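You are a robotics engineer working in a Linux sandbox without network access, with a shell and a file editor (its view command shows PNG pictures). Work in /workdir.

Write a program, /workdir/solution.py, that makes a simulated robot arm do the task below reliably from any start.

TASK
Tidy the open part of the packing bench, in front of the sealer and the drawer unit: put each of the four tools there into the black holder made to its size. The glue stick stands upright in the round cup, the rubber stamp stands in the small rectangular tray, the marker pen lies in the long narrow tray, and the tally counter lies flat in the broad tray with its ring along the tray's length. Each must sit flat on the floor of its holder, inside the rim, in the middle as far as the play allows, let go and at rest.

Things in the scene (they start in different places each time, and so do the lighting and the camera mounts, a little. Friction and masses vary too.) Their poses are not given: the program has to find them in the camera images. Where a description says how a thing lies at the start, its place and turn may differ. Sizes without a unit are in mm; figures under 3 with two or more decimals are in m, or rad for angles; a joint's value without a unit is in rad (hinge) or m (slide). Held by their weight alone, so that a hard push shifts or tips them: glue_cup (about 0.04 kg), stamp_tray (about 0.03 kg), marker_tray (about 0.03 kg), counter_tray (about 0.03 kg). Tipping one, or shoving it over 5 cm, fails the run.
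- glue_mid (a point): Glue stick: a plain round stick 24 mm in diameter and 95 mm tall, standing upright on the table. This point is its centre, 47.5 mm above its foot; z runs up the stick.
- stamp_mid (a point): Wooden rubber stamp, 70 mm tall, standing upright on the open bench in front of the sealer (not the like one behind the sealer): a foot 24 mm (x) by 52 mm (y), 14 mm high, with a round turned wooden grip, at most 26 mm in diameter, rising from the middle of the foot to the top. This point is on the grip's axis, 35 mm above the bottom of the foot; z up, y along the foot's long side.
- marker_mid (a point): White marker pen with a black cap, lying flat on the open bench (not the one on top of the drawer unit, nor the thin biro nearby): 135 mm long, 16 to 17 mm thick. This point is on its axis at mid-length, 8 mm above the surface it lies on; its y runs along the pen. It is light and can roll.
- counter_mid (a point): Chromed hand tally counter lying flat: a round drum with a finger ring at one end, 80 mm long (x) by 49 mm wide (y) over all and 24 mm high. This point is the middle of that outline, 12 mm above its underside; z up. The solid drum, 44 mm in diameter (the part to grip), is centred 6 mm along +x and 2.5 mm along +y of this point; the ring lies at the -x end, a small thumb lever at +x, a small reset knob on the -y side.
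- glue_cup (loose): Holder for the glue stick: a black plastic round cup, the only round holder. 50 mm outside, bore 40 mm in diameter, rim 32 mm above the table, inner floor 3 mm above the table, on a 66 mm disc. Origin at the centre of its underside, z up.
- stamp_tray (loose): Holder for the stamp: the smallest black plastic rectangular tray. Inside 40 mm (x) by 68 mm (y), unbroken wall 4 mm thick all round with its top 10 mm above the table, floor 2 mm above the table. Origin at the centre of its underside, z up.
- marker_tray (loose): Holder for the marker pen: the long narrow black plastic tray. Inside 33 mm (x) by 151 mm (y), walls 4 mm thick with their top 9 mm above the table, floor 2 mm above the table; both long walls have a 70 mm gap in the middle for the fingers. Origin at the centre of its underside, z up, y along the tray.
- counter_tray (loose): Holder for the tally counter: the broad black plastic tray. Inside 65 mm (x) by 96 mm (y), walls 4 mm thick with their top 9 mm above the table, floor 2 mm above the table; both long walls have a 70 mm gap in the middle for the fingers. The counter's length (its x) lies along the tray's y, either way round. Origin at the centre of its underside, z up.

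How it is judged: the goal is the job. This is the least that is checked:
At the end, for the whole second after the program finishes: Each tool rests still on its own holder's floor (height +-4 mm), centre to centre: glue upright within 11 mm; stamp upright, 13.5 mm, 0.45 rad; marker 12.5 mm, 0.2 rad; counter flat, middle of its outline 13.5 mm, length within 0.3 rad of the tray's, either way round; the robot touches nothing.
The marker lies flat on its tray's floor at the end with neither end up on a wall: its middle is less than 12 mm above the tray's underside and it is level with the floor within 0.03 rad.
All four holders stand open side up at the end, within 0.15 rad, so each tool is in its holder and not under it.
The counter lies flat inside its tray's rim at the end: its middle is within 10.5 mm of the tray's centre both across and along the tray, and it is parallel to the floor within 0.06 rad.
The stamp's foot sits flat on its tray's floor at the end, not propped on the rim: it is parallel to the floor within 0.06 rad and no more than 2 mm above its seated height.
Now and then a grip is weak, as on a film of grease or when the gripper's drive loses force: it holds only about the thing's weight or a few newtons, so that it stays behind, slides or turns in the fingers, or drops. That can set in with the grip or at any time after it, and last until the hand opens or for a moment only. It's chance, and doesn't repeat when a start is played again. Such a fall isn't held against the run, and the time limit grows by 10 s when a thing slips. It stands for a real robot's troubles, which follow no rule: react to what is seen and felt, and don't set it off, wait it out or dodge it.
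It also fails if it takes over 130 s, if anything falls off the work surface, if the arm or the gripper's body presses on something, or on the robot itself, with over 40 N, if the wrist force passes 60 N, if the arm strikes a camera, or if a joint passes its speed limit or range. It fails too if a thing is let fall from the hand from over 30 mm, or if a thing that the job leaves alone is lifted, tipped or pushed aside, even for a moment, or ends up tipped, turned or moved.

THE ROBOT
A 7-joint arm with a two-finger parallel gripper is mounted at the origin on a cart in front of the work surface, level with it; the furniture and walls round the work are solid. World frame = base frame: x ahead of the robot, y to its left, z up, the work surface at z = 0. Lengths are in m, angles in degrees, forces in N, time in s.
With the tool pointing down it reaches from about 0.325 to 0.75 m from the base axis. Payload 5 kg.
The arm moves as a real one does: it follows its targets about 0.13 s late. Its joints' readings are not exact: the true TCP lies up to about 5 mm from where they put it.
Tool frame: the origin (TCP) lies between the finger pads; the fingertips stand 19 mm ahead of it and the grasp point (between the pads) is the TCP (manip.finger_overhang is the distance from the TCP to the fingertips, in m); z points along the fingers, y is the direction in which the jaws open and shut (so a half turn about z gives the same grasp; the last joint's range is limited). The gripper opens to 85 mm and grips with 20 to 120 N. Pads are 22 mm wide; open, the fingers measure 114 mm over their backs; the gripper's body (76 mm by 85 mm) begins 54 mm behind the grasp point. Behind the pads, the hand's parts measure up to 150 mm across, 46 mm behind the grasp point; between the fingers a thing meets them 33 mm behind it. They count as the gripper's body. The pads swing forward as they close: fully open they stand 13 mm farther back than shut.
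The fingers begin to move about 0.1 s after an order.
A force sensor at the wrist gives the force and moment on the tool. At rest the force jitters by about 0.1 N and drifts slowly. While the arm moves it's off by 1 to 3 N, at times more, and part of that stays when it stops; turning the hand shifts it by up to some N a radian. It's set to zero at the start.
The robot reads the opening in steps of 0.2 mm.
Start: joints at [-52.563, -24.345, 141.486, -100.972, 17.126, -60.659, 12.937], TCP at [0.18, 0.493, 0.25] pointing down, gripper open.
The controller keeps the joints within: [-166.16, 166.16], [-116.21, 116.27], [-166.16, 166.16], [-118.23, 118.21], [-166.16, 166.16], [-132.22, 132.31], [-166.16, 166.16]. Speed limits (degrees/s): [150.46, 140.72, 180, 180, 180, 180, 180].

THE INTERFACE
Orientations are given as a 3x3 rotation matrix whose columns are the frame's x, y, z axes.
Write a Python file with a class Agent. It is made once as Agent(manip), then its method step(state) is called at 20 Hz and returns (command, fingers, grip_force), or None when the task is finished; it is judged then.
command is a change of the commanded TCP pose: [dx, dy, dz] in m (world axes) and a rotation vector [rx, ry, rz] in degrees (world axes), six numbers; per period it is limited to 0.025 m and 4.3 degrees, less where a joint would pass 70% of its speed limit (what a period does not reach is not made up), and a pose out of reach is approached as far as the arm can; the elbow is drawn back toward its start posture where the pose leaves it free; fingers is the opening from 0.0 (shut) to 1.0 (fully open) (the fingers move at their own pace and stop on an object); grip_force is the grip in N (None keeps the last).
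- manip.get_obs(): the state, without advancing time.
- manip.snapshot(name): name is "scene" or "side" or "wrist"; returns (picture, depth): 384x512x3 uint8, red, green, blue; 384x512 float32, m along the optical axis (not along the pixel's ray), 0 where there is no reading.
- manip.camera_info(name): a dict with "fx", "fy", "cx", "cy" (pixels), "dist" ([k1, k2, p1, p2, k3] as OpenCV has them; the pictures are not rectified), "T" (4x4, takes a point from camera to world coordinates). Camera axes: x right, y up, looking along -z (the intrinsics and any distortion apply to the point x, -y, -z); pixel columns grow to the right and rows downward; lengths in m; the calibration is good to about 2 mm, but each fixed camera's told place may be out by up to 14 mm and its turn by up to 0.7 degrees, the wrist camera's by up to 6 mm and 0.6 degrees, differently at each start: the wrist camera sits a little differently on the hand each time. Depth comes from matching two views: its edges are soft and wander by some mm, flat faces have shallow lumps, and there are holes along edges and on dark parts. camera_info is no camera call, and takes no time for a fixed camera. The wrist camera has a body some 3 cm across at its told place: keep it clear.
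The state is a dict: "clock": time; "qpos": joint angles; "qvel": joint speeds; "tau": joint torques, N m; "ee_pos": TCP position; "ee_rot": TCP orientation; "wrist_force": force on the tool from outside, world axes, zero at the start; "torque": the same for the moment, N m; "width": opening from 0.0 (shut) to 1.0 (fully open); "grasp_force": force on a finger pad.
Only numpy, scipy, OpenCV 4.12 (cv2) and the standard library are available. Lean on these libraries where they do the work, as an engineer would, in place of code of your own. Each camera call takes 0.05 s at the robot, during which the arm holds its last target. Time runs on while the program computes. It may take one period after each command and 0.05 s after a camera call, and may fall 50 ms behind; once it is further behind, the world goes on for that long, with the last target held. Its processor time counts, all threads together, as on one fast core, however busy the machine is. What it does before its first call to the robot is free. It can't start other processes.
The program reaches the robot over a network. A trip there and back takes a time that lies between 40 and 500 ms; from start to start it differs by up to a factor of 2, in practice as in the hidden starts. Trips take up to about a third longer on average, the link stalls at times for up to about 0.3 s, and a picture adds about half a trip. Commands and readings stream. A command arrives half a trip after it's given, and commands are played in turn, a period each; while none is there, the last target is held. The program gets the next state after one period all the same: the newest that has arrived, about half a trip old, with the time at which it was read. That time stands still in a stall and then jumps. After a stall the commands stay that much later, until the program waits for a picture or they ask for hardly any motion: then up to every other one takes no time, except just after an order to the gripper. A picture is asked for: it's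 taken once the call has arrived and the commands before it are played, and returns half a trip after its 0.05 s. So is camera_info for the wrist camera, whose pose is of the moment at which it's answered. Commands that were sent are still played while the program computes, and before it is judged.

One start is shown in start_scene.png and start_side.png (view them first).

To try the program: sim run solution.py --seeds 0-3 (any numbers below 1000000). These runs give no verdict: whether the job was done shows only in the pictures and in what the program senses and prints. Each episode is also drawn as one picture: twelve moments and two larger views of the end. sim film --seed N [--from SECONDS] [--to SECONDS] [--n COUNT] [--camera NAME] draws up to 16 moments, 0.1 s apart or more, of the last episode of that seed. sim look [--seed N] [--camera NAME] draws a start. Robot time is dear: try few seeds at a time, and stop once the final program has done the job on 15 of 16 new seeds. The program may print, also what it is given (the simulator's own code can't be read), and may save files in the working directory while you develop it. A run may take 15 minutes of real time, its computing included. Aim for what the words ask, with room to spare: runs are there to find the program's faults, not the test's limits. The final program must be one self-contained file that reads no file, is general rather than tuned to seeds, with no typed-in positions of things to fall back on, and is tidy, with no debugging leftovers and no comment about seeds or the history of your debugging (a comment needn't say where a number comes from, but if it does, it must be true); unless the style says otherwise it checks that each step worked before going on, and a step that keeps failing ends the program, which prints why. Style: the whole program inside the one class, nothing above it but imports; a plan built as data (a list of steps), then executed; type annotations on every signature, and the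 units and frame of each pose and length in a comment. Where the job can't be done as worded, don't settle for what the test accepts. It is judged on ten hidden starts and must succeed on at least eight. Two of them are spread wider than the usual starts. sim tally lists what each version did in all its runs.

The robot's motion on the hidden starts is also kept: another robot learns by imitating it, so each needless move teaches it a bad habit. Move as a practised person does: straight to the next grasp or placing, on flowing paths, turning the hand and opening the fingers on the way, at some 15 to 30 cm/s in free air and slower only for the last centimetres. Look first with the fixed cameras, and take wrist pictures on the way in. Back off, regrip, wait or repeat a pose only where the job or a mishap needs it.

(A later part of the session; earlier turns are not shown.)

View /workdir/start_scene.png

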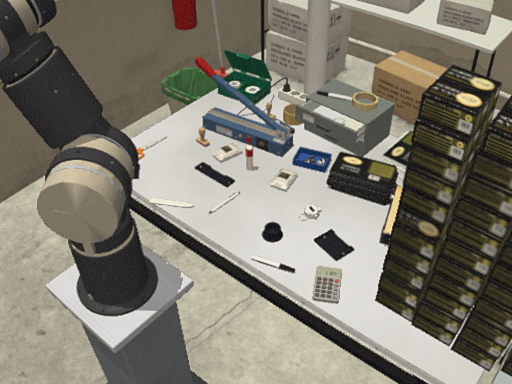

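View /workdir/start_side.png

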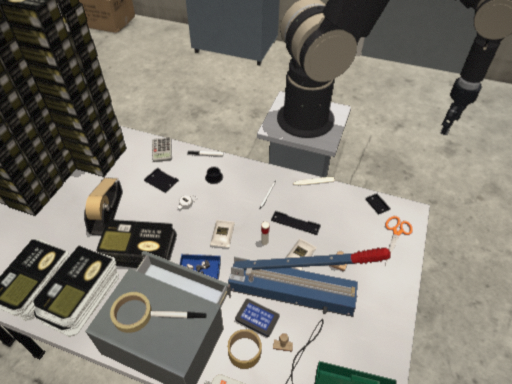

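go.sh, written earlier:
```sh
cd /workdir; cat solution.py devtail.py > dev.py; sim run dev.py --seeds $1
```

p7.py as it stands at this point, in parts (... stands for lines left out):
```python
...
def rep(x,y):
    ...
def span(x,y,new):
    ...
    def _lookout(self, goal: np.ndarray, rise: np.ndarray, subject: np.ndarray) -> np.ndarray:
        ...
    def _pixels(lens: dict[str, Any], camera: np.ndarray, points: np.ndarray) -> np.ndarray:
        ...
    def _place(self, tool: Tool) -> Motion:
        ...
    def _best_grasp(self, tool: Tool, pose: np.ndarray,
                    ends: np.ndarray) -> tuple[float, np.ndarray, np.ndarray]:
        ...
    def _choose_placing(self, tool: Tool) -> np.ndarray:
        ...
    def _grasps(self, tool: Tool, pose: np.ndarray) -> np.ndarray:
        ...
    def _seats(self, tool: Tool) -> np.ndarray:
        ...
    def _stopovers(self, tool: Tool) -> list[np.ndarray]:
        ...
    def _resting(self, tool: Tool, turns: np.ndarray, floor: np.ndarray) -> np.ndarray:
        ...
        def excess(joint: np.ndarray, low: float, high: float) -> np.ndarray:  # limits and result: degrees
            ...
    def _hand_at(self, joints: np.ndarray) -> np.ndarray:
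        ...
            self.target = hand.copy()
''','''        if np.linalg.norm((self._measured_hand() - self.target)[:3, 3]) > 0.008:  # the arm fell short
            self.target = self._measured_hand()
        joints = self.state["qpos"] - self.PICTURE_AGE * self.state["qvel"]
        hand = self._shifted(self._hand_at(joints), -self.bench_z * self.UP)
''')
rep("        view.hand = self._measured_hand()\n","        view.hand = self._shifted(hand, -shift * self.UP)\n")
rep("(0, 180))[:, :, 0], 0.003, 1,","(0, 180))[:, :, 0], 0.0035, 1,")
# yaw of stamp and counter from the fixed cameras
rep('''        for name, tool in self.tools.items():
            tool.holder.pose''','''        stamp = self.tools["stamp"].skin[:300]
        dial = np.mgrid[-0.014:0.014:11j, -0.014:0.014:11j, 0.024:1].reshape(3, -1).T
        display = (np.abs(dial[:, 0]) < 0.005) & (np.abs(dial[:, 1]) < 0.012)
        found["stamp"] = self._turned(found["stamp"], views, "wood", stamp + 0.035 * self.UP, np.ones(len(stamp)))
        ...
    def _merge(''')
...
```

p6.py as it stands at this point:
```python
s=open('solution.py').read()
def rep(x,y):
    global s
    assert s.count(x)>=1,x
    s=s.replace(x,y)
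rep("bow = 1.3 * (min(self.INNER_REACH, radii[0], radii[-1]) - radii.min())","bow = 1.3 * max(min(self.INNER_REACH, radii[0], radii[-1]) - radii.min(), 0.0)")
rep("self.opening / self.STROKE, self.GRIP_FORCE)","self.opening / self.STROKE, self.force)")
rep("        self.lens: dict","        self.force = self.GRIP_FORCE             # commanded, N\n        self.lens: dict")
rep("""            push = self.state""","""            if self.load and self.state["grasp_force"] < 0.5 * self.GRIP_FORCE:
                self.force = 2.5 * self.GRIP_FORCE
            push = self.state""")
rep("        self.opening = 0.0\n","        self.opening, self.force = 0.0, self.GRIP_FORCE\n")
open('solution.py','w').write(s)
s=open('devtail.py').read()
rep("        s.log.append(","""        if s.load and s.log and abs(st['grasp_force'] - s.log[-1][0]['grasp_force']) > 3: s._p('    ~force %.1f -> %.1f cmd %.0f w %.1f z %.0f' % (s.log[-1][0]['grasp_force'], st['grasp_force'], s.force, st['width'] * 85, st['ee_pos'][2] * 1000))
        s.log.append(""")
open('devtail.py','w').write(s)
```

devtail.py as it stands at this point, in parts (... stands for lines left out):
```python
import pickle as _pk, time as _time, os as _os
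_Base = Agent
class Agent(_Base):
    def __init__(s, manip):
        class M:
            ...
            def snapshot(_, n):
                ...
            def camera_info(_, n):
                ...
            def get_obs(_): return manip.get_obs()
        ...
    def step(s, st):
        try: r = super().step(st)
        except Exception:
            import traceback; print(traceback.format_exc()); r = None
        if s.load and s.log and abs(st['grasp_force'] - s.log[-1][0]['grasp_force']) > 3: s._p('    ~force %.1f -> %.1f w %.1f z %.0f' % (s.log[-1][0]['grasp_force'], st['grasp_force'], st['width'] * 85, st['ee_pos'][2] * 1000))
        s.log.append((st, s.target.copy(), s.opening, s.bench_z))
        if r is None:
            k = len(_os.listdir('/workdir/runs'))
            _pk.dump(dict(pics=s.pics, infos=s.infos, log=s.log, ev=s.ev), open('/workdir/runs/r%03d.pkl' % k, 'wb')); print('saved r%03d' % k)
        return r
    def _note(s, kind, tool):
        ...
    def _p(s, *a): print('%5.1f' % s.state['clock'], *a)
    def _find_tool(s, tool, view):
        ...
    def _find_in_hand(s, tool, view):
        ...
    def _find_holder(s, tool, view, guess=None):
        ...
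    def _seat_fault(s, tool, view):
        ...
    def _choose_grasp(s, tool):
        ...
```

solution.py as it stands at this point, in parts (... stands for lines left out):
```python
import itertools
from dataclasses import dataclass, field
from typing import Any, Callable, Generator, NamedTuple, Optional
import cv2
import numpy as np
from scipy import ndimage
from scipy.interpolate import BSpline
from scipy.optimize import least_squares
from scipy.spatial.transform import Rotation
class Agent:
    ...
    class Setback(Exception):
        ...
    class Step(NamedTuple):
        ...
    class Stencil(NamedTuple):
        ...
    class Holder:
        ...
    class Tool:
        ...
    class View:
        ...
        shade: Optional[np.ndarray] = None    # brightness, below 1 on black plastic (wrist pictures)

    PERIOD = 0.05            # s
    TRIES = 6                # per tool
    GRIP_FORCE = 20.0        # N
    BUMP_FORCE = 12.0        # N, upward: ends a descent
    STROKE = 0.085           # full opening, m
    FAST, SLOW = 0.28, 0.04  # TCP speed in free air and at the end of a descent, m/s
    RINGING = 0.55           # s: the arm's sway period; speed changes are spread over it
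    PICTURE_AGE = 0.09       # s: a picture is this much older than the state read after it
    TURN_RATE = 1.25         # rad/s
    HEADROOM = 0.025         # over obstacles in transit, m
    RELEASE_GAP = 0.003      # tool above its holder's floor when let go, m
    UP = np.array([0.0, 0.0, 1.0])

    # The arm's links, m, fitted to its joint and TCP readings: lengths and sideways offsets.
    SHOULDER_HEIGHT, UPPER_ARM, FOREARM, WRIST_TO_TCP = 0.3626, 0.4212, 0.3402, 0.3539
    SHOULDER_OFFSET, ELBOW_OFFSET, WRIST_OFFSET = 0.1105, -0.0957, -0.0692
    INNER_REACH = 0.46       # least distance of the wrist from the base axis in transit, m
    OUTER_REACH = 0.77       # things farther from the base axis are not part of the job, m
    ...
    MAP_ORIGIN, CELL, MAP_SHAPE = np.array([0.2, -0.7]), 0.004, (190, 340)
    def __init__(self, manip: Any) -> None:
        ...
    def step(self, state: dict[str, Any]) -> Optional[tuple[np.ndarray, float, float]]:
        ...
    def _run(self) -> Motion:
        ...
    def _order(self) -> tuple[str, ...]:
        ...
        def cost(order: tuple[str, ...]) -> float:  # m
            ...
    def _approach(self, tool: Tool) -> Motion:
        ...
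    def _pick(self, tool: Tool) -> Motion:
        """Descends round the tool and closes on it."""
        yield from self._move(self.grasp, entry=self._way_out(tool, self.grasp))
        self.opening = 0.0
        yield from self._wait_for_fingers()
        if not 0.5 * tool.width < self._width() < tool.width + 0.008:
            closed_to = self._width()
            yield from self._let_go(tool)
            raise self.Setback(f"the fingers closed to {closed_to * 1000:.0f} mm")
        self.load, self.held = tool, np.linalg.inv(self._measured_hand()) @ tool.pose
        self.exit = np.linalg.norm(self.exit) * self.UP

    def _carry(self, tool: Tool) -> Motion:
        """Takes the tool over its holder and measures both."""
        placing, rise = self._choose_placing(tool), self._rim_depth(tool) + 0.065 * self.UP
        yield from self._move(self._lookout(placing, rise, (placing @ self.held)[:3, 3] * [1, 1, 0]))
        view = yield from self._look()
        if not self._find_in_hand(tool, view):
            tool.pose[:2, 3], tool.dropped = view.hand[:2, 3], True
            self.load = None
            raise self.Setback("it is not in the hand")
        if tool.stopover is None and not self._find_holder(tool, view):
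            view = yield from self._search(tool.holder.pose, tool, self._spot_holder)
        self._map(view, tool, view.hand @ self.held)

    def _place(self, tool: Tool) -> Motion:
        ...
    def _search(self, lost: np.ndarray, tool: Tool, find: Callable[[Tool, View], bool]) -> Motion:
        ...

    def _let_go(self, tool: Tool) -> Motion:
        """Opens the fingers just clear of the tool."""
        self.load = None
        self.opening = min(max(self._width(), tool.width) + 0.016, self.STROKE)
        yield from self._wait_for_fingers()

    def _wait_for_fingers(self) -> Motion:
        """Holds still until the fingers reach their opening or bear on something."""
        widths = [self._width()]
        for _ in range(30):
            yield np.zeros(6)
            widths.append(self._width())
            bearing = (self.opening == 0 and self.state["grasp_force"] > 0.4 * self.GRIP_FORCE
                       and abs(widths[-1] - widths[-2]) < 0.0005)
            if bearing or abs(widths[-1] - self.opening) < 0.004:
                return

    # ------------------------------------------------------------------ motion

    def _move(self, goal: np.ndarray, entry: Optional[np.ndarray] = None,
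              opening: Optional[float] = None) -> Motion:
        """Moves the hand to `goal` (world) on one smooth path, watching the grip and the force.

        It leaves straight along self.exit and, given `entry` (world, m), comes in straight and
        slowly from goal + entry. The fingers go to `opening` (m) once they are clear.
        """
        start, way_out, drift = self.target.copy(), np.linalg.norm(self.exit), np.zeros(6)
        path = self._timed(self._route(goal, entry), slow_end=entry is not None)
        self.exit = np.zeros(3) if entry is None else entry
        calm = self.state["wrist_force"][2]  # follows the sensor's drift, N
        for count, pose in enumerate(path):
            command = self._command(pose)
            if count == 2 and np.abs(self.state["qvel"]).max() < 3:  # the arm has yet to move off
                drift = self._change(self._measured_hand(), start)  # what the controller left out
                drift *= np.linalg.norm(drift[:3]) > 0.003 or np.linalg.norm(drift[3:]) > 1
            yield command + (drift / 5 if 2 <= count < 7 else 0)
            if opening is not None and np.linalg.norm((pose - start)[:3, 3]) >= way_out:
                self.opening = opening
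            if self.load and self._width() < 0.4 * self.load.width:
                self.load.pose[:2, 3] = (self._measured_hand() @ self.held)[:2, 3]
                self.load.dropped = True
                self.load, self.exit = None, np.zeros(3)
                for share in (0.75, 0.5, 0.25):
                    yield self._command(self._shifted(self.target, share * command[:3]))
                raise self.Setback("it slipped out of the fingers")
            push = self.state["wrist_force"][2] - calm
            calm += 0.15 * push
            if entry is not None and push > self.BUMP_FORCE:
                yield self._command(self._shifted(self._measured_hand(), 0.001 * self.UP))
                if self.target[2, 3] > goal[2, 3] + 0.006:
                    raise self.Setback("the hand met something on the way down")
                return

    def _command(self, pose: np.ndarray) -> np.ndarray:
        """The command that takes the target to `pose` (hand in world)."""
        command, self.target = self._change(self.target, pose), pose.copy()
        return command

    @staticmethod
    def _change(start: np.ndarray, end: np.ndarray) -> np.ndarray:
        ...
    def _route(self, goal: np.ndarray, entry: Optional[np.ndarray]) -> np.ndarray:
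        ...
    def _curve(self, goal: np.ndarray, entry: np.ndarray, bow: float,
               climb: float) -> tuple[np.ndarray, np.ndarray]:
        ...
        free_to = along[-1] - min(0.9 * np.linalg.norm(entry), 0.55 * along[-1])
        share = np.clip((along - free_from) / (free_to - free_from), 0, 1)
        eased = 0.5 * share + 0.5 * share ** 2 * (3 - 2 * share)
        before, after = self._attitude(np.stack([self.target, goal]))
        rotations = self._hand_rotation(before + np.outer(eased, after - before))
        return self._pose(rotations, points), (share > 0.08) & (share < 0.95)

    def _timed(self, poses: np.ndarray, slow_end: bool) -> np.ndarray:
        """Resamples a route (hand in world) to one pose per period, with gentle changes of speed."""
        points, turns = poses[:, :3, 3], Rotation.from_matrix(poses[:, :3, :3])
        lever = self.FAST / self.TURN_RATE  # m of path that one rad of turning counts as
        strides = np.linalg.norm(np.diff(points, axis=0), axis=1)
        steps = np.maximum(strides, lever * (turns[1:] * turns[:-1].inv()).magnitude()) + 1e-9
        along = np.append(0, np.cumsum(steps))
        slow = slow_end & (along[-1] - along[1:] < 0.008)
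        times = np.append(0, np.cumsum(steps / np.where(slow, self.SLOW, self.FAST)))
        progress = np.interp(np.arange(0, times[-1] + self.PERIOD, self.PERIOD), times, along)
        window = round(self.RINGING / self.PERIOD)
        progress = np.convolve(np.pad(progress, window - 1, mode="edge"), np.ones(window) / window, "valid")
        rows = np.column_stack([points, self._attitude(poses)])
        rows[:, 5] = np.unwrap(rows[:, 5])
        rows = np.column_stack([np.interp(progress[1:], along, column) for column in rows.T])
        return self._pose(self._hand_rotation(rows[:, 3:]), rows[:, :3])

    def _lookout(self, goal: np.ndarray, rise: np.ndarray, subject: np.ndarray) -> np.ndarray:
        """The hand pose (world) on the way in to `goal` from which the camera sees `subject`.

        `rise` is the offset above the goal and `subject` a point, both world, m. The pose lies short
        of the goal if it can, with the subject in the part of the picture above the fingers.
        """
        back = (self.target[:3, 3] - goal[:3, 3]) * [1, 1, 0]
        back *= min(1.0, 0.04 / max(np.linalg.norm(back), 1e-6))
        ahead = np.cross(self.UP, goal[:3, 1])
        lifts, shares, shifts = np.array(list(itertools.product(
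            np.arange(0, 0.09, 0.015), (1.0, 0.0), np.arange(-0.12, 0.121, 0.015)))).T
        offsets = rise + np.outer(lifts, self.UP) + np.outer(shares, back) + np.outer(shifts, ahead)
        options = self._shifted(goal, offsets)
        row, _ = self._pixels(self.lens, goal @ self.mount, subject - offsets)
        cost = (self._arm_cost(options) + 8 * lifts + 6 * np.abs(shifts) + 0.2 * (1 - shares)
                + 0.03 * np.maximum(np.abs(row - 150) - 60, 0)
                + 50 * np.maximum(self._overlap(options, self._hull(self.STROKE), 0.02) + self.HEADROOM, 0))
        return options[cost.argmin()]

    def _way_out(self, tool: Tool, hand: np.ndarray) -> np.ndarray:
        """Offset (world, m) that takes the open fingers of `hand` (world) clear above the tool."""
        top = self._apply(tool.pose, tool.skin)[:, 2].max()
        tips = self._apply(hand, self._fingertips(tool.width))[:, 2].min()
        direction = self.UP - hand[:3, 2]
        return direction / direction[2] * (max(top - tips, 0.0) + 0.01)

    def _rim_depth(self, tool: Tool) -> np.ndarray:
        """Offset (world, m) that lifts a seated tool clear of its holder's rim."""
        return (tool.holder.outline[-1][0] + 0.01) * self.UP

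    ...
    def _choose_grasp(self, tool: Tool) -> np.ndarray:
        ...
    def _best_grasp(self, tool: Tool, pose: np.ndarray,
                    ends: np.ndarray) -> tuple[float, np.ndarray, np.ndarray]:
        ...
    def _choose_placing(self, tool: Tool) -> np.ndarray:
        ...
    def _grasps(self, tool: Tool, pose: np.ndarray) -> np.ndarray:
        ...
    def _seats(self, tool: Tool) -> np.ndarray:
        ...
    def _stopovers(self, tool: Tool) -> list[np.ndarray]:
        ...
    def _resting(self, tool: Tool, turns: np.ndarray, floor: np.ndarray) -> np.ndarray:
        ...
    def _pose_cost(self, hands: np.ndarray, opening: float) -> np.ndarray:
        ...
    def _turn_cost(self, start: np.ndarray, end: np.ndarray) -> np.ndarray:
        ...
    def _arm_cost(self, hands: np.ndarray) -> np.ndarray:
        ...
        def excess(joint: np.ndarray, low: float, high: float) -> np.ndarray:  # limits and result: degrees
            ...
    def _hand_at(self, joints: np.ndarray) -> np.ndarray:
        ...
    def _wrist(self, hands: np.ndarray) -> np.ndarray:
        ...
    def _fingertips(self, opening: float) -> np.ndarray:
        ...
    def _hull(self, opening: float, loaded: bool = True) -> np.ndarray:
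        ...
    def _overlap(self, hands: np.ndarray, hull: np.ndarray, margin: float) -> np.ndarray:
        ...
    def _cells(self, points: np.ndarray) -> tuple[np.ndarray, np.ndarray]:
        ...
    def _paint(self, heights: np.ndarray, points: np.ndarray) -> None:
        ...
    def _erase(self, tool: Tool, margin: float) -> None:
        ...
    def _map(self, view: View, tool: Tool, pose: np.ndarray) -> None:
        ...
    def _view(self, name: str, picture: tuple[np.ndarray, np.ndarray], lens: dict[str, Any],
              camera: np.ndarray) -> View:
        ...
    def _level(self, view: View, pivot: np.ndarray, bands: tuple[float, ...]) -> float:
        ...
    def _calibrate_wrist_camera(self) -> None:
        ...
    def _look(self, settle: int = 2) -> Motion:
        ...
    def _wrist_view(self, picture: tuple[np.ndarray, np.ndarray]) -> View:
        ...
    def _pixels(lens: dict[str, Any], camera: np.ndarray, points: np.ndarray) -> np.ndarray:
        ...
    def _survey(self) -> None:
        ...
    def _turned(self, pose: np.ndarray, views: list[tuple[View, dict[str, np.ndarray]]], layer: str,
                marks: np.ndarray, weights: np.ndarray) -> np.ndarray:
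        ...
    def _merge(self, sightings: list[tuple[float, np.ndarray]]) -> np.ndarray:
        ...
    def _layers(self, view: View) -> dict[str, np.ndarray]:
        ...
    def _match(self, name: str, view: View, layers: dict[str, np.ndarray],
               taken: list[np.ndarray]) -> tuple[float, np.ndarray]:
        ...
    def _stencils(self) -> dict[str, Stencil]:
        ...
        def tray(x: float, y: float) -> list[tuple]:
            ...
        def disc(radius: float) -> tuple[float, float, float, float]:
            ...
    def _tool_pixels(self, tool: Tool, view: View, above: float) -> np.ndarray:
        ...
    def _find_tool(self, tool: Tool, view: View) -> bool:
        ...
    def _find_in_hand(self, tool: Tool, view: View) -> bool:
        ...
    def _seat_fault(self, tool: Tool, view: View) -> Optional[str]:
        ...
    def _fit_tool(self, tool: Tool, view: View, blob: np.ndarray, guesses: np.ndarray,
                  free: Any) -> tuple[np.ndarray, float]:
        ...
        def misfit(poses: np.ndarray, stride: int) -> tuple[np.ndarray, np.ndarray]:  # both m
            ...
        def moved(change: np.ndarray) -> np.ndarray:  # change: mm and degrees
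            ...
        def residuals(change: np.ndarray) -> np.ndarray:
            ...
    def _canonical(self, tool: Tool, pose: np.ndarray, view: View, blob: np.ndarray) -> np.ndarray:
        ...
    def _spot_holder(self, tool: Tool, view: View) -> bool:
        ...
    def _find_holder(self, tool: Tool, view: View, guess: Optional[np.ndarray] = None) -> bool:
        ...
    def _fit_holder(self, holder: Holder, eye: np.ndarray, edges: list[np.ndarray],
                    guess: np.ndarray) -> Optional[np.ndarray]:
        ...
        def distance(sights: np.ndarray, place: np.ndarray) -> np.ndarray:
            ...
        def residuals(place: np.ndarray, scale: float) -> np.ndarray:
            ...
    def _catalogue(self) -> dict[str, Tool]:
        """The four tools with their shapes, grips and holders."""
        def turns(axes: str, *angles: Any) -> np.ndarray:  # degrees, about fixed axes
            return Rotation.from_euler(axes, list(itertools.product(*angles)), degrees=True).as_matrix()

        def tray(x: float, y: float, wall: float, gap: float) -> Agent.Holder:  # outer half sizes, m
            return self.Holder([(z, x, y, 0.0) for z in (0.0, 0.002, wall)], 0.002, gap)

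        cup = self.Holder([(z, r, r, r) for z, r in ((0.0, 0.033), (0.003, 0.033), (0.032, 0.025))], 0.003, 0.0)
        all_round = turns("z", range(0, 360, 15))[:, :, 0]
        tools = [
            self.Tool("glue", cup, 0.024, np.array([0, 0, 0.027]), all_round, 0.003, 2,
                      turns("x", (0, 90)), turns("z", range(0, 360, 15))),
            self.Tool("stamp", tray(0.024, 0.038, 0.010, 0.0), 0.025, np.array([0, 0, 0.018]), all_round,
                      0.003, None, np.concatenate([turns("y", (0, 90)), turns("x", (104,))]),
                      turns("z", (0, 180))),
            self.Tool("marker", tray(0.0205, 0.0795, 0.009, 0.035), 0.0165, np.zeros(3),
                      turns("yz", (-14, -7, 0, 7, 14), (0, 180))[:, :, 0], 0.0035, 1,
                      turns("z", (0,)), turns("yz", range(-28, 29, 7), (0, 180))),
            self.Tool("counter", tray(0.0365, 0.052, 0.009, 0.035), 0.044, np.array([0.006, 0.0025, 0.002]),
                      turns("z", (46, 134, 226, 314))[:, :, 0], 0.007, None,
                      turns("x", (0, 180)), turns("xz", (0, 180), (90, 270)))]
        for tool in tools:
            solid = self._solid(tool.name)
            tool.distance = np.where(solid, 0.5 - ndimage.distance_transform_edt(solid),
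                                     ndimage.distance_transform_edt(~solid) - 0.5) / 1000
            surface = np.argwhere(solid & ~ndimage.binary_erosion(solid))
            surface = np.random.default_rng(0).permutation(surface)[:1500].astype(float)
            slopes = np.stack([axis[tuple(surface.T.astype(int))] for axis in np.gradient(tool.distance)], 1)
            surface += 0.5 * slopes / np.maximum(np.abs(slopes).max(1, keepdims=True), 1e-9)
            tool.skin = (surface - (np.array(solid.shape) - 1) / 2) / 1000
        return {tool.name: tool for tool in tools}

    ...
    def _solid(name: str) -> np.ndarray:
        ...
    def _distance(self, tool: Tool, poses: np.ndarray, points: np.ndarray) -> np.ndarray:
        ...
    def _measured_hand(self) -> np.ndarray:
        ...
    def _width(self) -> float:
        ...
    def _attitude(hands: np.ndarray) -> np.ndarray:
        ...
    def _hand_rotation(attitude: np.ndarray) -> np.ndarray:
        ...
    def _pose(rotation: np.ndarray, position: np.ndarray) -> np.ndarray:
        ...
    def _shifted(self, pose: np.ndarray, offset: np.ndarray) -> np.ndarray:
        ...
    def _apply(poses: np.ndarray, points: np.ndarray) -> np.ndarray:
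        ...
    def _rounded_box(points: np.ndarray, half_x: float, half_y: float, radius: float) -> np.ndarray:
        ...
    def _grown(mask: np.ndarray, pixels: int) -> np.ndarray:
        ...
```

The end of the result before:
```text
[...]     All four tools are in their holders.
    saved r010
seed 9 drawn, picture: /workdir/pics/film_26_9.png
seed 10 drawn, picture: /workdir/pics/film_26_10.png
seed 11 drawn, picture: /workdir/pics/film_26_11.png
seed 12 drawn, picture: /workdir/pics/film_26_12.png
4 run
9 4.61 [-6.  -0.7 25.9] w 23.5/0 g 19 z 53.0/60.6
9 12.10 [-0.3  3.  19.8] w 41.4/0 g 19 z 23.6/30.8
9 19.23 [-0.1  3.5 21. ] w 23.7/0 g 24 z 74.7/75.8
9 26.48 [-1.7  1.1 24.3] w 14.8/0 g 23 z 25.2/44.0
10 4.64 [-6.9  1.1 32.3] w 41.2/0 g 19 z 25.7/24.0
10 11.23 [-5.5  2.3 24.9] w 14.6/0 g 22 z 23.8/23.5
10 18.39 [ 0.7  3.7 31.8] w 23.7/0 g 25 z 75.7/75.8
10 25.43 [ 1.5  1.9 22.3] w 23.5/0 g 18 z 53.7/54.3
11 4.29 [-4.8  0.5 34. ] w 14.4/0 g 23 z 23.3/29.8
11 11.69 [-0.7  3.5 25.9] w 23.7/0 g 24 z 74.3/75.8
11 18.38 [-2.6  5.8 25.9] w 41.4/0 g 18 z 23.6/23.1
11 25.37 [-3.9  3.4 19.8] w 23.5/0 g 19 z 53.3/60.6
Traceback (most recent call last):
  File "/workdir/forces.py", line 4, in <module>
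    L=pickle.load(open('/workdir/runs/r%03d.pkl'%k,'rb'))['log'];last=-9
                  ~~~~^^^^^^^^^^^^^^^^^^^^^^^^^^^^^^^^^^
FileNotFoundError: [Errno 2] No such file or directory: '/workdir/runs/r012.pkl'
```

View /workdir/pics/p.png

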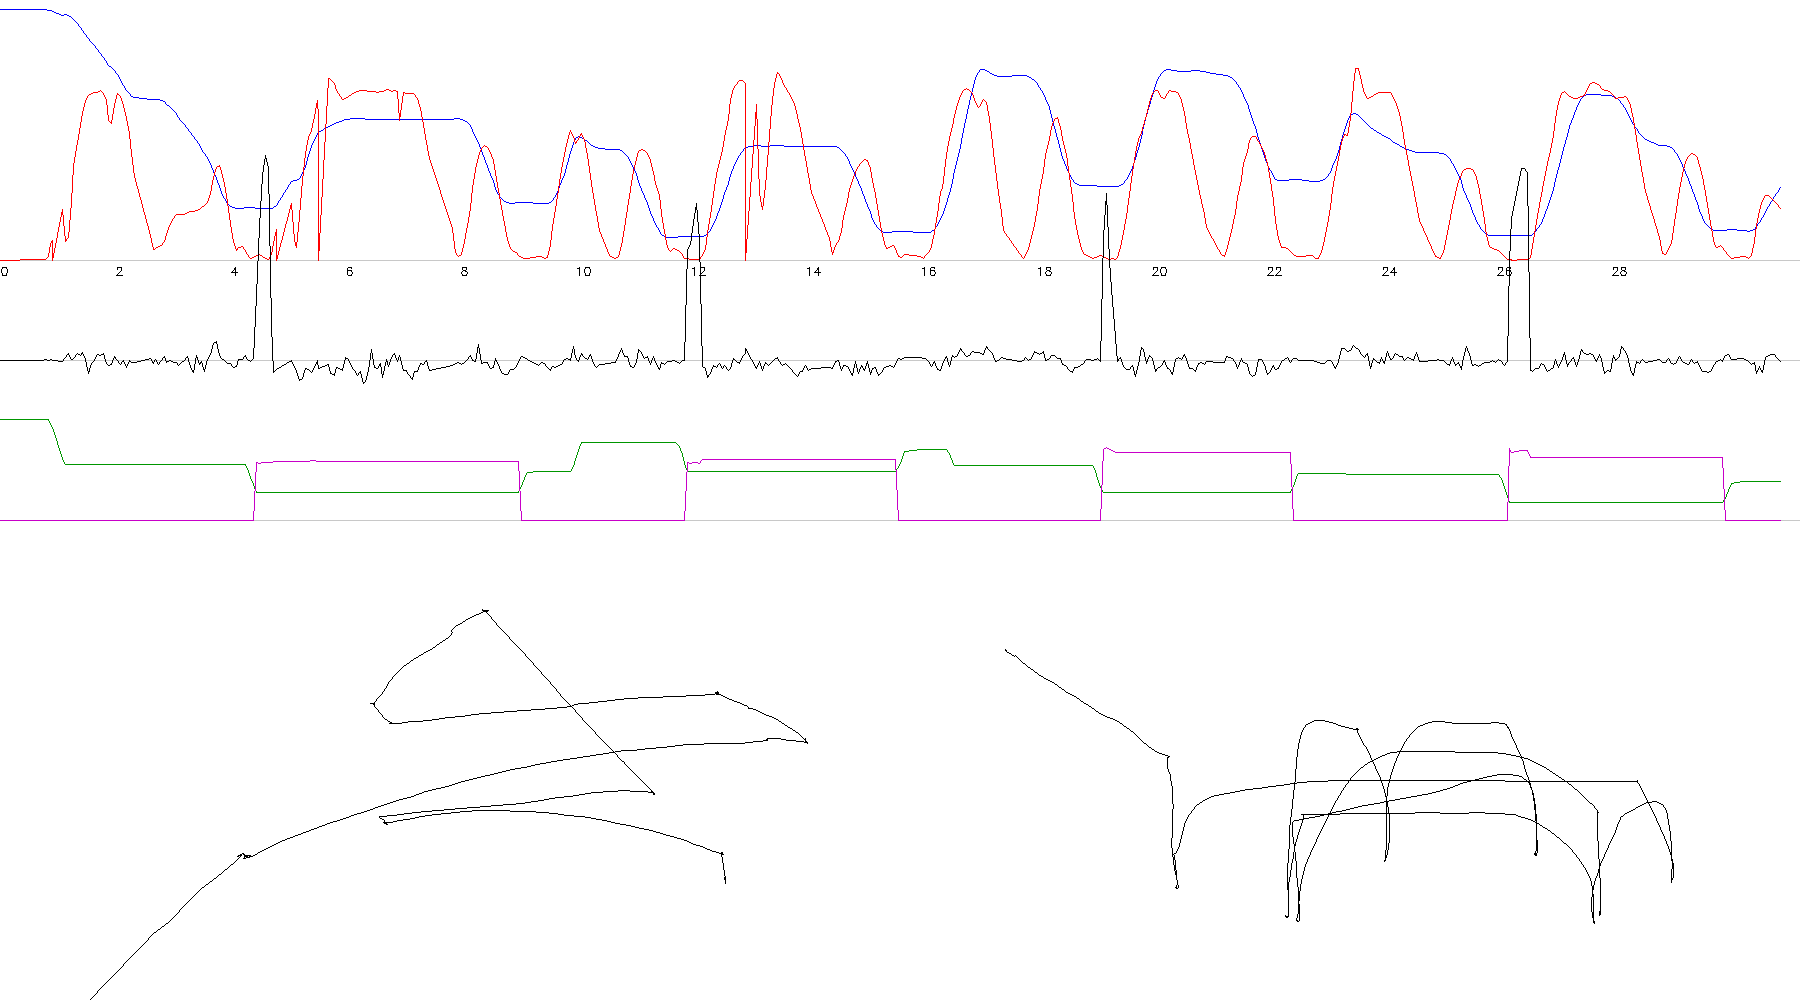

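```bash
cd /workdir; sim film --seed 11 --from 16.2 --to 19.4 --n 16 --camera wrist; cat > desc.py <<'E'
import pickle,numpy as np,sys
np.set_printoptions(precision=1,suppress=True,linewidth=200)
for k in map(int,sys.argv[1:]):
    L=pickle.load(open('/workdir/runs/r%03d.pkl'%k,'rb'))['log']
    for i in range(1,len(L)):
        if (L[i][2]==0)!=(L[i-1][2]==0):
            g=L[i][1][:3,3]+[0,0,L[i][3]];E=np.array([l[0]['ee_pos']-g for l in L[max(0,i-25):i+9]])*1000
            lat=[np.linalg.norm(E[np.argmax(E[:,2]<h),:2]) for h in (40,30,20,10,5)]
            print(k,'%.1f'%L[i][0]['clock'],'pick ' if L[i][2]==0 else 'place',g*1000,'lateral at 40/30/20/10/5',np.array(lat),'z after',E[-9:,2],L[i][0]['qpos'][[0,2,3]].round())
E
python3 desc.py 9 10 11; python3 show.py 10 17 18.8
```

```text
picture: /workdir/pics/part_0_11.png
9 4.1 pick  [382.4 278.6  51.4] lateral at 40/30/20/10/5 [7.1 6.9 3.8 0.9 0.9] z after [0.1 0.2 0.5 0.7 0.8 0.8 0.7 0.5 0.3] [ -86.  149. -118.]
9 8.9 place [ 510.9 -340.2   56.4] lateral at 40/30/20/10/5 [9.2 4.9 3.3 3.8 3.2] z after [ 0.3  0.5  0.8  0.9  1.   0.9  0.8 -0.  -0.3] [-163.  135.  -86.]
9 11.6 pick  [ 563.6 -242.2   22.6] lateral at 40/30/20/10/5 [1.9 1.7 2.8 2.1 2.2] z after [-0.3 -0.4 -0.2  0.1  0.5  0.6  0.6  0.5  0.5] [-157.  138.  -86.]
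9 15.4 place [551.  141.1  27.4] lateral at 40/30/20/10/5 [6.2 3.6 2.2 2.2 2.4] z after [-0.   0.3  0.7  1.1  1.2  1.1  0.8 -0.2 -0.2] [-116.  141.  -97.]
9 18.8 pick  [655.3  18.2  73.2] lateral at 40/30/20/10/5 [4.5 5.  4.8 2.7 1.5] z after [1.  1.1 1.2 1.2 1.  0.8 0.5 0.2 0.2] [-140.  151.  -77.]
9 22.3 place [ 453.4 -169.7   79.1] lateral at 40/30/20/10/5 [0.6 1.  2.1 2.9 3.2] z after [-0.1  0.2  0.7  1.   1.2  1.1  0.9 -0.5 -0.6] [-150.  156. -116.]
9 25.9 pick  [418.6 127.9  24.2] lateral at 40/30/20/10/5 [3.1 1.6 1.3 2.6 2.7] z after [ 0.  -0.2 -0.   0.2  0.4  0.5  0.4  0.4  0.3] [-113.  142. -113.]
9 29.8 place [ 355.7 -250.3   29.3] lateral at 40/30/20/10/5 [5.5 2.2 0.4 3.6 3.9] z after [ 0.1 -0.1  0.1  0.4  0.7  0.8  0.8 -0.  -0.2] [-163.  151. -116.]
10 4.2 pick  [543.1 218.5  23.9] lateral at 40/30/20/10/5 [3.8 4.6 6.2 5.9 5.9] z after [0.3 0.9 1.7 2.2 2.5 2.4 2.2 1.8 1.6] [-121.  163.  -98.]
10 7.5 place [432.3 165.8  31. ] lateral at 40/30/20/10/5 [11.4  3.1  1.1  1.2  2.4] z after [-0.6 -0.6 -0.1  0.7  1.3  1.7  1.8  0.3  0.1] [-118.  164. -115.]
10 10.8 pick  [651.5  44.9  21.8] lateral at 40/30/20/10/5 [4.8 3.2 3.2 3.4 3.1] z after [1.3 1.6 2.  2.2 2.2 2.  1.9 1.6 1.6] [-139.  156.  -78.]
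10 14.4 place [ 422.2 -247.2   28.8] lateral at 40/30/20/10/5 [3.7 1.6 0.3 2.6 3.2] z after [0.3 0.1 0.3 0.7 1.1 1.3 1.3 0.5 0.3] [-161.  154. -114.]
10 18.0 pick  [ 541.4 -419.2   74.7] lateral at 40/30/20/10/5 [4.1 3.1 2.5 1.3 0.9] z after [2.5 2.3 2.2 2.  1.9 1.7 1.5 1.3 1.2] [-164.  141.  -82.]
10 21.7 place [ 467.2 -114.9   82.4] lateral at 40/30/20/10/5 [1.3 2.3 3.5 3.6 2.4] z after [1.4 1.3 1.2 1.1 1.  0.9 0.8 0.3 0.3] [-123.  136. -113.]
10 25.0 pick  [ 636.5 -292.7   52.6] lateral at 40/30/20/10/5 [3.7 4.4 4.1 2.6 1.5] z after [3.4 3.3 3.1 2.8 2.3 1.8 1.2 0.8 0.7] [-165.  148.  -68.]
10 29.4 place [605.4 289.1  58.3] lateral at 40/30/20/10/5 [11.8  4.2  2.8  2.7  2.2] z after [1.6 2.2 2.7 3.  2.9 2.4 1.8 0.1 0.2] [-120.  147.  -61.]
11 3.8 pick  [332.3 322.7  22.2] lateral at 40/30/20/10/5 [1.7 0.8 0.7 1.9 2. ] z after [1.1 0.7 0.7 1.  1.2 1.3 1.3 1.3 1.2] [ -82.  149. -117.]
11 7.8 place [474.  -97.6  29.3] lateral at 40/30/20/10/5 [3.  3.7 4.1 5.3 5. ] z after [-0.1 -0.1  0.2  0.5  0.6  0.6  0.4 -0.7 -0.8] [-141.  151. -106.]
11 11.3 pick  [543.1  62.   74.4] lateral at 40/30/20/10/5 [0.9 1.5 2.7 3.4 3.6] z after [ 0.5  0.4  0.5  0.6  0.5  0.4  0.1 -0.2 -0.2] [-126.  150. -102.]
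11 14.7 place [646.  260.7  81.3] lateral at 40/30/20/10/5 [4.9 5.3 5.3 3.5 0.8] z after [ 3.9  3.4  3.1  2.3  1.6  1.1  0.3 -0.8 -0.8] [-124.  154.  -64.]
11 17.9 pick  [652.8  55.1  23.1] lateral at 40/30/20/10/5 [3.6 3.8 4.8 5.1 4. ] z after [0.7 0.1 0.1 0.5 0.8 1.1 1.  0.8 0.5] [-137.  152.  -77.]
11 21.5 place [ 599.1 -216.9   28.5] lateral at 40/30/20/10/5 [2.6 1.  2.3 2.6 2.9] z after [ 3.5  0.7 -2.1 -2.7 -2.2 -1.  -0.1  0.7 -0. ] [-164.  159.  -81.]
11 24.8 pick  [ 533.7 -371.    53.5] lateral at 40/30/20/10/5 [1.8 2.9 3.8 4.4 4.4] z after [-0.4 -0.4  0.4  0.8  1.2  1.2  1.1  0.8  0.5] [-165.  144.  -86.]
11 28.0 place [ 417.5 -200.7   59.4] lateral at 40/30/20/10/5 [9.4 5.1 0.8 0.7 0.2] z after [ 0.3 -0.2 -0.3 -0.2 -0.2 -0.2 -0.2 -0.6 -0.7] [-142.  135. -112.]
17.04 [ 525.5 -374.4  186.7] [ 530.9 -386.1  172. ] w 46.0/46 g 0.0 [-0.6 -0.6  0.8] [-155.  -52.  134.  -89.   18.  -54.  -95.]
17.09 [ 526.6 -374.9  185.5] [ 533.5 -390.2  166.2] w 46.0/46 g 0.0 [-0.9  0.3  0.5] [-155.  -52.  135.  -88.   18.  -54.  -94.]
17.14 [ 528.4 -376.3  183.4] [ 536.3 -394.9  159.1] w 46.0/46 g 0.0 [-1.3 -0.3  0.5] [-156.  -52.  135.  -88.   18.  -54.  -94.]
17.18 [ 530.1 -378.4  180.9] [ 539.2 -400.   150.8] w 46.0/46 g 0.0 [-0.1  1.   0.9] [-156.  -52.  135.  -88.   18.  -54.  -94.]
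17.24 [ 532.3 -382.6  176. ] [ 541.8 -404.8  141.5] w 46.0/46 g 0.0 [-0.8  1.3  1.7] [-157.  -53.  136.  -87.   18.  -53.  -94.]
17.29 [ 534.3 -387.   170.4] [ 543.4 -408.8  131.5] w 46.0/46 g 0.0 [-0.8  0.6  0.5] [-158.  -54.  136.  -86.   18.  -53.  -94.]
17.33 [ 536.1 -391.2  164.7] [ 543.6 -411.4  120.8] w 46.0/46 g 0.0 [-0.6  0.9  1. ] [-159.  -55.  137.  -85.   18.  -53.  -94.]
17.39 [ 538.5 -397.5  155.4] [ 543.1 -413.   110.9] w 46.0/46 g 0.0 [-0.6  0.1  1.3] [-160.  -56.  137.  -84.   18.  -53.  -94.]
17.44 [ 540.2 -403.1  146.1] [ 542.7 -414.5  102.2] w 46.0/46 g 0.0 [-1.3 -0.2  1.9] [-161.  -57.  138.  -83.   19.  -52.  -94.]
17.48 [ 541.  -407.4  137.6] [ 542.3 -415.8   94.7] w 46.0/46 g 0.0 [-0.9 -0.7  0.2] [-162.  -58.  138.  -83.   19.  -52.  -94.]
17.54 [ 540.6 -412.6  124.7] [ 542.  -416.9   88.5] w 46.0/46 g 0.0 [ 0.  -0.6  0.7] [-162.  -60.  139.  -82.   19.  -51.  -95.]
17.59 [ 539.2 -415.7  113.7] [ 541.8 -417.7   83.5] w 46.0/46 g 0.0 [-0.5  0.5  0. ] [-163.  -61.  139.  -82.   20.  -50.  -95.]
17.63 [ 538.4 -417.3  105.3] [ 541.6 -418.3   79.8] w 46.0/46 g 0.0 [-1.4 -0.3 -0.5] [-163.  -62.  140.  -82.   20.  -49.  -95.]
17.69 [ 538.4 -418.4   95.5] [ 541.5 -418.7   77.3] w 46.0/46 g 0.0 [-0.9 -0.6  0.2] [-163.  -62.  140.  -82.   20.  -48.  -95.]
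17.74 [ 538.9 -418.7   88.9] [ 541.5 -419.    76.1] w 46.0/46 g 0.0 [-1.3 -1.1 -0.9] [-164.  -63.  140.  -82.   21.  -47.  -95.]
17.78 [ 539.5 -418.6   84.7] [ 541.4 -419.1   75.4] w 46.0/46 g 0.0 [-1.8 -0.5 -0.1] [-164.  -63.  140.  -82.   21.  -47.  -95.]
17.83 [ 540.4 -418.5   81.1] [ 541.4 -419.1   74.9] w 46.0/46 g 0.0 [-1.4 -1.1 -0.4] [-164.  -64.  140.  -82.   21.  -47.  -95.]
17.89 [ 541.3 -418.3   78.5] [ 541.4 -419.2   74.6] w 46.0/46 g 0.0 [-0.7 -0.5  0.6] [-164.  -64.  141.  -82.   21.  -46.  -95.]
17.94 [ 541.9 -418.3   77.4] [ 541.4 -419.2   74.5] w 46.0/46 g 0.0 [-0.7 -0.1  0.9] [-164.  -64.  141.  -82.   21.  -46.  -95.]
17.98 [ 542.3 -418.3   77. ] [ 541.4 -419.2   74.5] w 46.0/0 g 0.0 [-0.5 -0.2  1.1] [-164.  -64.  141.  -82.   21.  -46.  -95.]
18.04 [ 542.7 -418.4   76.8] [ 541.4 -419.2   74.5] w 46.0/0 g 0.0 [-0.8 -0.1  0.8] [-164.  -64.  141.  -82.   21.  -46.  -95.]
18.08 [ 542.9 -418.5   76.7] [ 541.4 -419.2   74.5] w 46.0/0 g 0.0 [-0.8 -0.   0.7] [-164.  -64.  141.  -82.   22.  -46.  -95.]
18.14 [ 542.9 -418.6   76.5] [ 541.4 -419.2   74.5] w 46.0/0 g 0.0 [-0.6 -0.3  0.6] [-164.  -64.  141.  -82.   22.  -46.  -95.]
18.19 [ 542.8 -418.7   76.4] [ 541.4 -419.2   74.5] w 41.4/0 g 0.0 [-0.6 -0.2  0.4] [-164.  -64.  141.  -82.   22.  -46.  -95.]
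18.23 [ 542.6 -418.7   76.2] [ 541.4 -419.2   74.5] w 35.4/0 g 0.0 [-0.6 -0.   0.7] [-164.  -64.  141.  -82.   22.  -46.  -95.]
18.28 [ 542.5 -418.8   76. ] [ 541.4 -419.2   74.5] w 27.9/0 g 0.0 [-0.6  0.2  0.5] [-164.  -64.  141.  -82.   22.  -46.  -95.]
18.34 [ 542.3 -419.    75.8] [ 541.4 -419.2   74.5] w 23.7/0 g 24.1 [-0.2  2.2 26.7] [-164.  -64.  141.  -82.   22.  -46.  -95.]
18.39 [ 542.2 -419.1   75.7] [ 541.4 -419.2   75.8] w 23.7/0 g 24.6 [ 0.1  3.5 32.2] [-164.  -64.  141.  -82.   22.  -46.  -95.]
18.44 [ 542.2 -419.2   75.8] [ 541.4 -419.2   78.3] w 23.7/0 g 24.3 [ 0.2  3.9 27.4] [-164.  -64.  141.  -82.   22.  -46.  -95.]
18.49 [ 542.2 -419.2   75.8] [ 541.4 -419.2   82.1] w 23.7/0 g 24.3 [ 0.1  3.9 27.6] [-164.  -64.  141.  -82.   22.  -46.  -95.]
18.54 [ 542.2 -419.2   75.8] [ 541.4 -419.2   87.2] w 23.7/0 g 24.2 [ 0.2  3.8 25.7] [-164.  -64.  141.  -82.   22.  -46.  -95.]
18.59 [ 542.1 -419.1   75.9] [ 541.4 -419.2   93.6] w 23.7/0 g 22.0 [0.1 0.1 2.5] [-164.  -64.  141.  -82.   22.  -46.  -95.]
18.64 [ 541.4 -418.8   76.6] [ 541.4 -419.2  101.2] w 23.7/0 g 21.8 [-0.1 -0.3 -0.5] [-164.  -64.  141.  -82.   22.  -46.  -95.]
18.69 [ 540.2 -418.9   78.7] [ 541.4 -419.2  110.1] w 23.7/0 g 21.8 [-0.1 -0.4  0.3] [-164.  -64.  140.  -82.   21.  -46.  -95.]
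18.74 [ 539.  -419.4   82.6] [ 541.4 -419.2  120.3] w 23.7/0 g 21.8 [-1.3  0.  -0.1] [-164.  -64.  140.  -82.   21.  -47.  -95.]
18.79 [ 538.7 -419.8   88.5] [ 541.2 -418.4  131.7] w 23.7/0 g 21.8 [-0.  -0.  -0.6] [-164.  -63.  140.  -82.   21.  -47.  -95.]
```

View /workdir/pics/part_0_11.png

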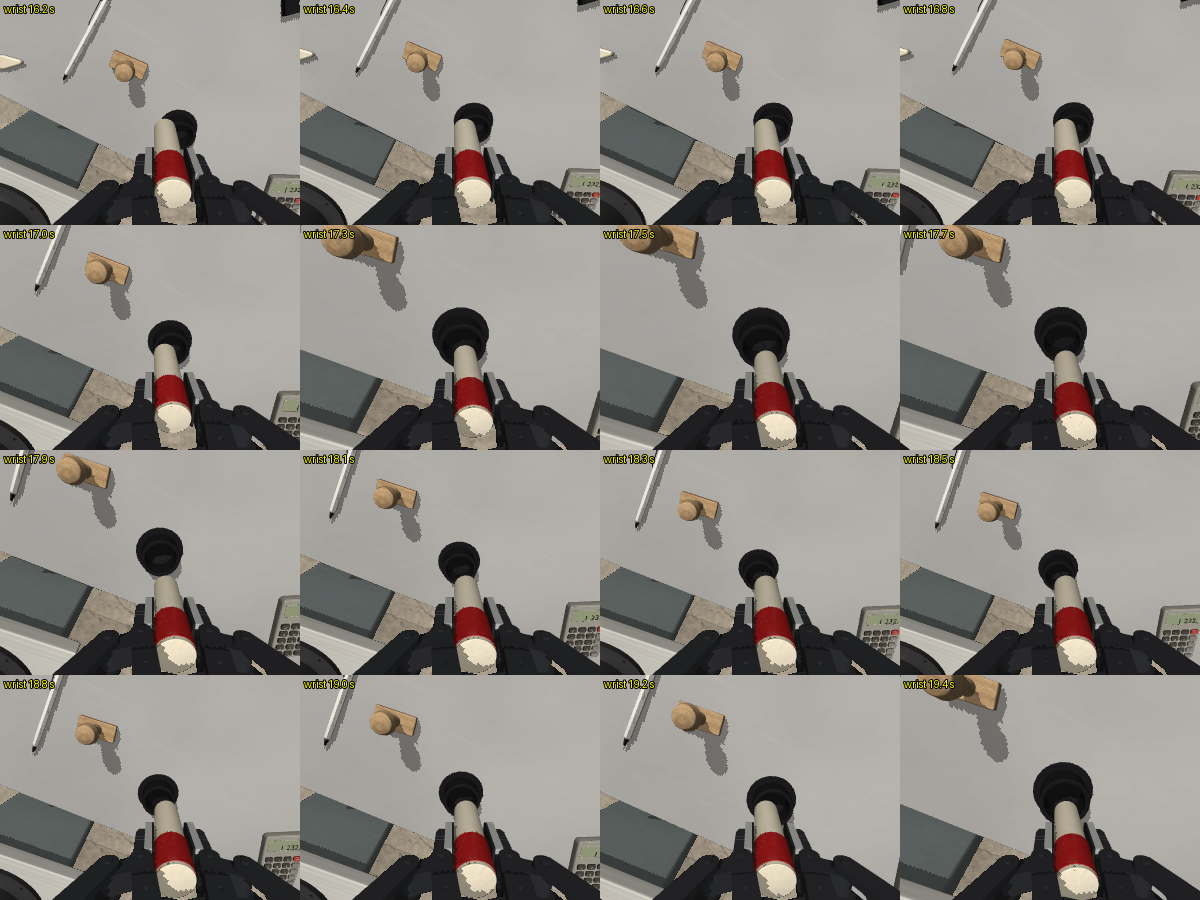

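```bash
cd /workdir; cat > p8.py <<'E'
s=open('solution.py').read()
def rep(x,y):
    global s
    assert s.count(x)>=1,x
    s=s.replace(x,y)
def span(x,y,new):
    global s
    a=s.index(x);b=s.index(y,a);s=s[:a]+new+s[b:]
rep("FAST, SLOW = 0.28, 0.04","FAST, SLOW = 0.28, 0.07")
rep("slow_end=entry is not None)","0.0 if entry is None else np.linalg.norm(entry) + 0.008)")
rep("poses: np.ndarray, slow_end: bool)","poses: np.ndarray, slow_length: float)")
rep('''with gentle changes of speed."""''','''with gentle changes of speed.

        The last `slow_length` (m) is taken slowly.
        """''')
rep("slow = slow_end & (along[-1] - along[1:] < 0.008)","slow = along[-1] - along[1:] < slow_length")
rep('''        for count, pose in enumerate(path):
''','''        lined_up = entry is None
        for count, pose in enumerate(path):
            if not lined_up and pose[2, 3] < goal[2, 3] + entry[2] - self.CLEARANCE + 0.003:
                yield from self._line_up(goal, entry)
                lined_up = True
''')
rep('''    def _command(''','''    def _line_up(self, goal: np.ndarray, entry: np.ndarray) -> Motion:
        """Goes on at once if the hand is on the line from `goal` along `entry` (world, m);
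        otherwise holds back the descent and corrects it."""
        for count in range(40):
            offset = (self._measured_hand() - goal)[:3, 3]
            offset -= entry * offset[2] / entry[2]
            if np.linalg.norm(offset) < (0.0045 if self.load else 0.008):
                return
            self.last_gate = (count, offset)
            yield np.append(-0.12 * offset * (count >= 4), np.zeros(3))
        raise self.Setback("the arm cannot line up over the place")

    def _command(''')
rep("    RELEASE_GAP = ","    CLEARANCE = 0.012        # above a rim or a tool where the straight descent begins, m\n    RELEASE_GAP = ")
rep("(max(top - tips, 0.0) + 0.01)","(max(top - tips, 0.0) + self.CLEARANCE)")
rep("        return (tool.holder.outline[-1][0] + 0.01) * self.UP","        depth = tool.holder.outline[-1][0] - tool.holder.floor - self.RELEASE_GAP\n        return (depth + self.CLEARANCE) * self.UP")
rep("self._rim_depth(tool) + 0.065 * self.UP","self._rim_depth(tool) + 0.07 * self.UP")
rep("0.04 / max(np.linalg.norm(back)","0.035 / max(np.linalg.norm(back)")
rep("np.array([0, 0, 0.027])","np.array([0, 0, 0.033])")
span("    def _wait_for_fingers(","    # ------------------------------------------------------------------ motion",'''    def _wait_for_fingers(self, rise: float = 0.0) -> Motion:
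        """Waits until the fingers reach their opening or bear on something, rising at `rise` m/s."""
        widths = [self._width()]
        for count in range(30):
            yield self._command(self._shifted(self.target, rise * self.PERIOD * (count < 9) * self.UP))
            widths.append(self._width())
            bearing = (self.opening == 0 and self.state["grasp_force"] > 0.1 * self.GRIP_FORCE
                       and abs(widths[-1] - widths[-2]) < 0.001)
            if bearing or abs(widths[-1] - self.opening) < 0.004:
                return

''')
rep('''        self.opening = 0.0
        yield from self._wait_for_fingers()''','''        self.opening = 0.0
        yield from self._wait_for_fingers(rise=0.006)  # closing pads would press the tool down''')
rep("(0, 180))[:, :, 0], 0.0035, 1,","(0, 180))[:, :, 0], 0.003, 1,")
open('solution.py','w').write(s)
s=open('devtail.py').read()
span("        if r is None:\n","        return r\n    def _note",'''        if r is None: s._save()
''')
s+='''    def _save(s):
        if not hasattr(s, 'k'):
            for s.k in range(1000):
                try: open('/workdir/runs/r%03d.pkl' % s.k, 'xb').close(); break
                except FileExistsError: pass
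            print('saved r%03d' % s.k)
        _pk.dump(dict(pics=s.pics, infos=s.infos, log=s.log, ev=s.ev), open('/workdir/runs/r%03d.pkl' % s.k, 'wb'))
    def _line_up(s, goal, entry):
        s.last_gate = None
        try: yield from super()._line_up(goal, entry)
        finally:
            if s.last_gate: s._p('    gate held', s.last_gate[0] + 1, s.last_gate[1] * 1000, s.state['qpos'].round())
    def _carry(s, tool):
        s.carries = getattr(s, 'carries', []) + [tool.name]
        if s.carries.count(tool.name) > 1: s._save()
        yield from super()._carry(tool)
'''
open('devtail.py','w').write(s)
E
python3 p8.py; bash go.sh 11-11; python3 forces.py 12; python3 desc.py 12
```

```text
seed 11: ran (36.3 s, 0.54 s of it while the program computed)
  peaks (forces smoothed over 0.04 s; joint_speed as a share of its limit): {'wrist_N': 40.84, 'joint_speed': 0.68}
  printed:
      2.7 find counter True [401.8 292.8  12. ] moved [-11.1   4.8] zz 1.00 dyaw 3 fit 1.00 1.00 lag [ 0.2 -2.9 -0.6]
      4.3     ~force 13.2 -> 20.3 w 41.6 z 23
      6.7   held True [ 0.1  0.2 -1.7] [ 0.1 -0.3 -2.8] fit 1.00 1.00 w 41.6 lag [-0.6  0.3  1.1]
      6.7   holder True [617.1  25.7] moved [1.7 2.8] 1.00 53
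      8.2   seat 1.00 [ 0.9 -0.3  0.2] tilt 0.005 twist 0.065 lean 0 q [-138.  -58.  154.  -86.   32.  -44.  -41.] lag [ 0.3 -1.9 -1.2]
      9.9 find glue True [529.5  96.5  47.5] moved [2.1 7.4] zz 1.00 dyaw -88 fit 1.00 1.00 lag [ 0.5 -2.2 -0.7]
     14.0   held True [ 0.1 -0.8 -0.6] [-0.1 -0.2  4.5] fit 1.00 1.00 w 23.5 lag [0.1 2.2 0.5]
     14.0   holder True [ 390.5 -208.6] moved [-2.3  4.4] 1.00 18
     14.8     gate held 1 [3.1 5.1 0. ] [-142.  -40.  133. -118.   38.  -45.  -53.]
     15.0     ~force 24.5 -> 29.1 w 23.7 z 111
    15.1 s: place glue: the hand met something on the way down.
    saved r012
     15.2     ~force 30.1 -> 26.2 w 23.5 z 109
     16.2   held True [-3.5 -0.2 -2.9] [ 0.3 -6.1 -0.3] fit 1.00 1.00 w 23.5 lag [-0.5  1.8 -0.4]
     16.2   holder True [ 389.9 -207.5] moved [-0.6  1.1] 1.00 27
     17.1     gate held 2 [3.6 6.  0. ] [-141.  -52.  117. -118.   63.  -54. -106.]
     18.3   seat 1.00 [ 0.9  1.6 -0.6] tilt 0.019 twist 0.000 lean 1 q [-143.  -65.  114. -118.   78.  -59. -121.] lag [0.9 2.7 3.9]
     19.8 find stamp True [443.8 -85.2  35. ] moved [1.2 6.7] zz 1.00 dyaw -2 fit 0.99 1.00 lag [-0.9 -0.7  0.2]
     23.7   held True [ 0.6 -0.1 -1.2] [0.4 0.2 0.8] fit 1.00 1.00 w 23.5 lag [-1.5 -2.6  1.4]
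     23.7   holder True [ 651.  -223.3] moved [-0.2  5. ] 1.00 53
     24.5     gate held 1 [-5.2 -0.3  0. ] [-160.  -78.  121.  -56.   60.  -78.  -15.]
     25.3   seat 1.00 [-0.7 -0.2 -0.1] tilt 0.005 twist 0.018 lean 5 q [-160.  -80.  122.  -56.   60.  -76.  -15.] lag [-0.4 -0.  -0.6]
     27.4 find marker True [ 518.4 -488.8    8. ] moved [ 5.8 -6.2] zz 1.00 dyaw 5 fit 0.98 0.99 lag [ 0.4 -0.6  1.9]
     32.6   held True [0.9 0.5 0.2] [-5.2 -0.3 -1.6] fit 1.00 1.00 w 14.1 lag [-0.8 -1.5 -0.4]
     32.6   holder True [560.8 288.6] moved [20.3  0.6] 0.96 25
     33.5     gate held 1 [-2.8 -4.4  0. ] [-126.  -46.  165. -101.   64.  -21.  -81.]
     34.2   seat 1.00 [-2.   0.6 -1.2] tilt 0.004 twist 0.024 lean 25 q [-127.  -48.  165. -100.   68.  -20.  -86.] lag [-0.4 -0.5 -0.3]
    All four tools are in their holders.
seed 11 drawn, picture: /workdir/pics/film_27_11.png
1 run
12 4.28 [-0.4  0.3  9.6] w 41.8/0 g 13 z 24.1/25.5
12 15.12 [ 5.5 -1.1 39.3] w 23.7/0 g 30 z 109.7/117.4
12 3.9 pick  [408.3 292.3  21.9] lateral at 40/30/20/10/5 [3.5 2.3 2.5 0.8 1. ] z after [ 4.   2.3  1.1  0.3 -0.2 -0.2  0.1  0.6  1.1] [-100.  163. -112.]
12 7.8 place [619.2  19.   26.5] lateral at 40/30/20/10/5 [9.  4.2 4.  5.7 5.5] z after [ 1.3  0.9  0.5  0.2 -0.3 -0.6 -0.9 -1.7 -1.7] [-138.  153.  -86.]
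12 11.5 pick  [529.5  96.5  79.7] lateral at 40/30/20/10/5 [5.7 2.3 1.8 1.9 1.7] z after [1.6 0.9 0.4 0.2 0.2 0.3 0.6 1.  1.3] [-122.  153. -100.]
12 17.9 place [ 390.7 -206.4   83.6] lateral at 40/30/20/10/5 [1.8 6.8 3.1 1.7 1.6] z after [4.2 3.7 3.5 3.5 3.6 3.7 3.8 3.7 3.6] [-143.  114. -118.]
12 21.4 pick  [443.8 -85.2  52.6] lateral at 40/30/20/10/5 [1.3 0.5 0.5 0.2 0.8] z after [ 2.   0.9  0.2 -0.2 -0.4 -0.4 -0.3 -0.3 -0. ] [-126.  114. -113.]
12 24.9 place [ 649.8 -223.4   57. ] lateral at 40/30/20/10/5 [10.2  5.2  4.2  4.7  1.6] z after [ 4.4  3.5  2.3  1.   0.2 -0.2 -0.5 -0.5 -0.5] [-160.  122.  -55.]
12 28.7 pick  [ 518.3 -479.8   27. ] lateral at 40/30/20/10/5 [13.9  6.5  5.1  3.   2.3] z after [ 3.   1.7  0.7 -0.2 -0.5 -0.6 -0.5 -0.3  0.1] [-162.  123.  -87.]
12 33.8 place [556.8 280.1  29.8] lateral at 40/30/20/10/5 [11.7  7.7  5.2  3.7  4.1] z after [ 3.5  3.4  2.8  1.9  1.1  0.3 -0.1 -0.3 -0.3] [-127.  165. -100.]
```

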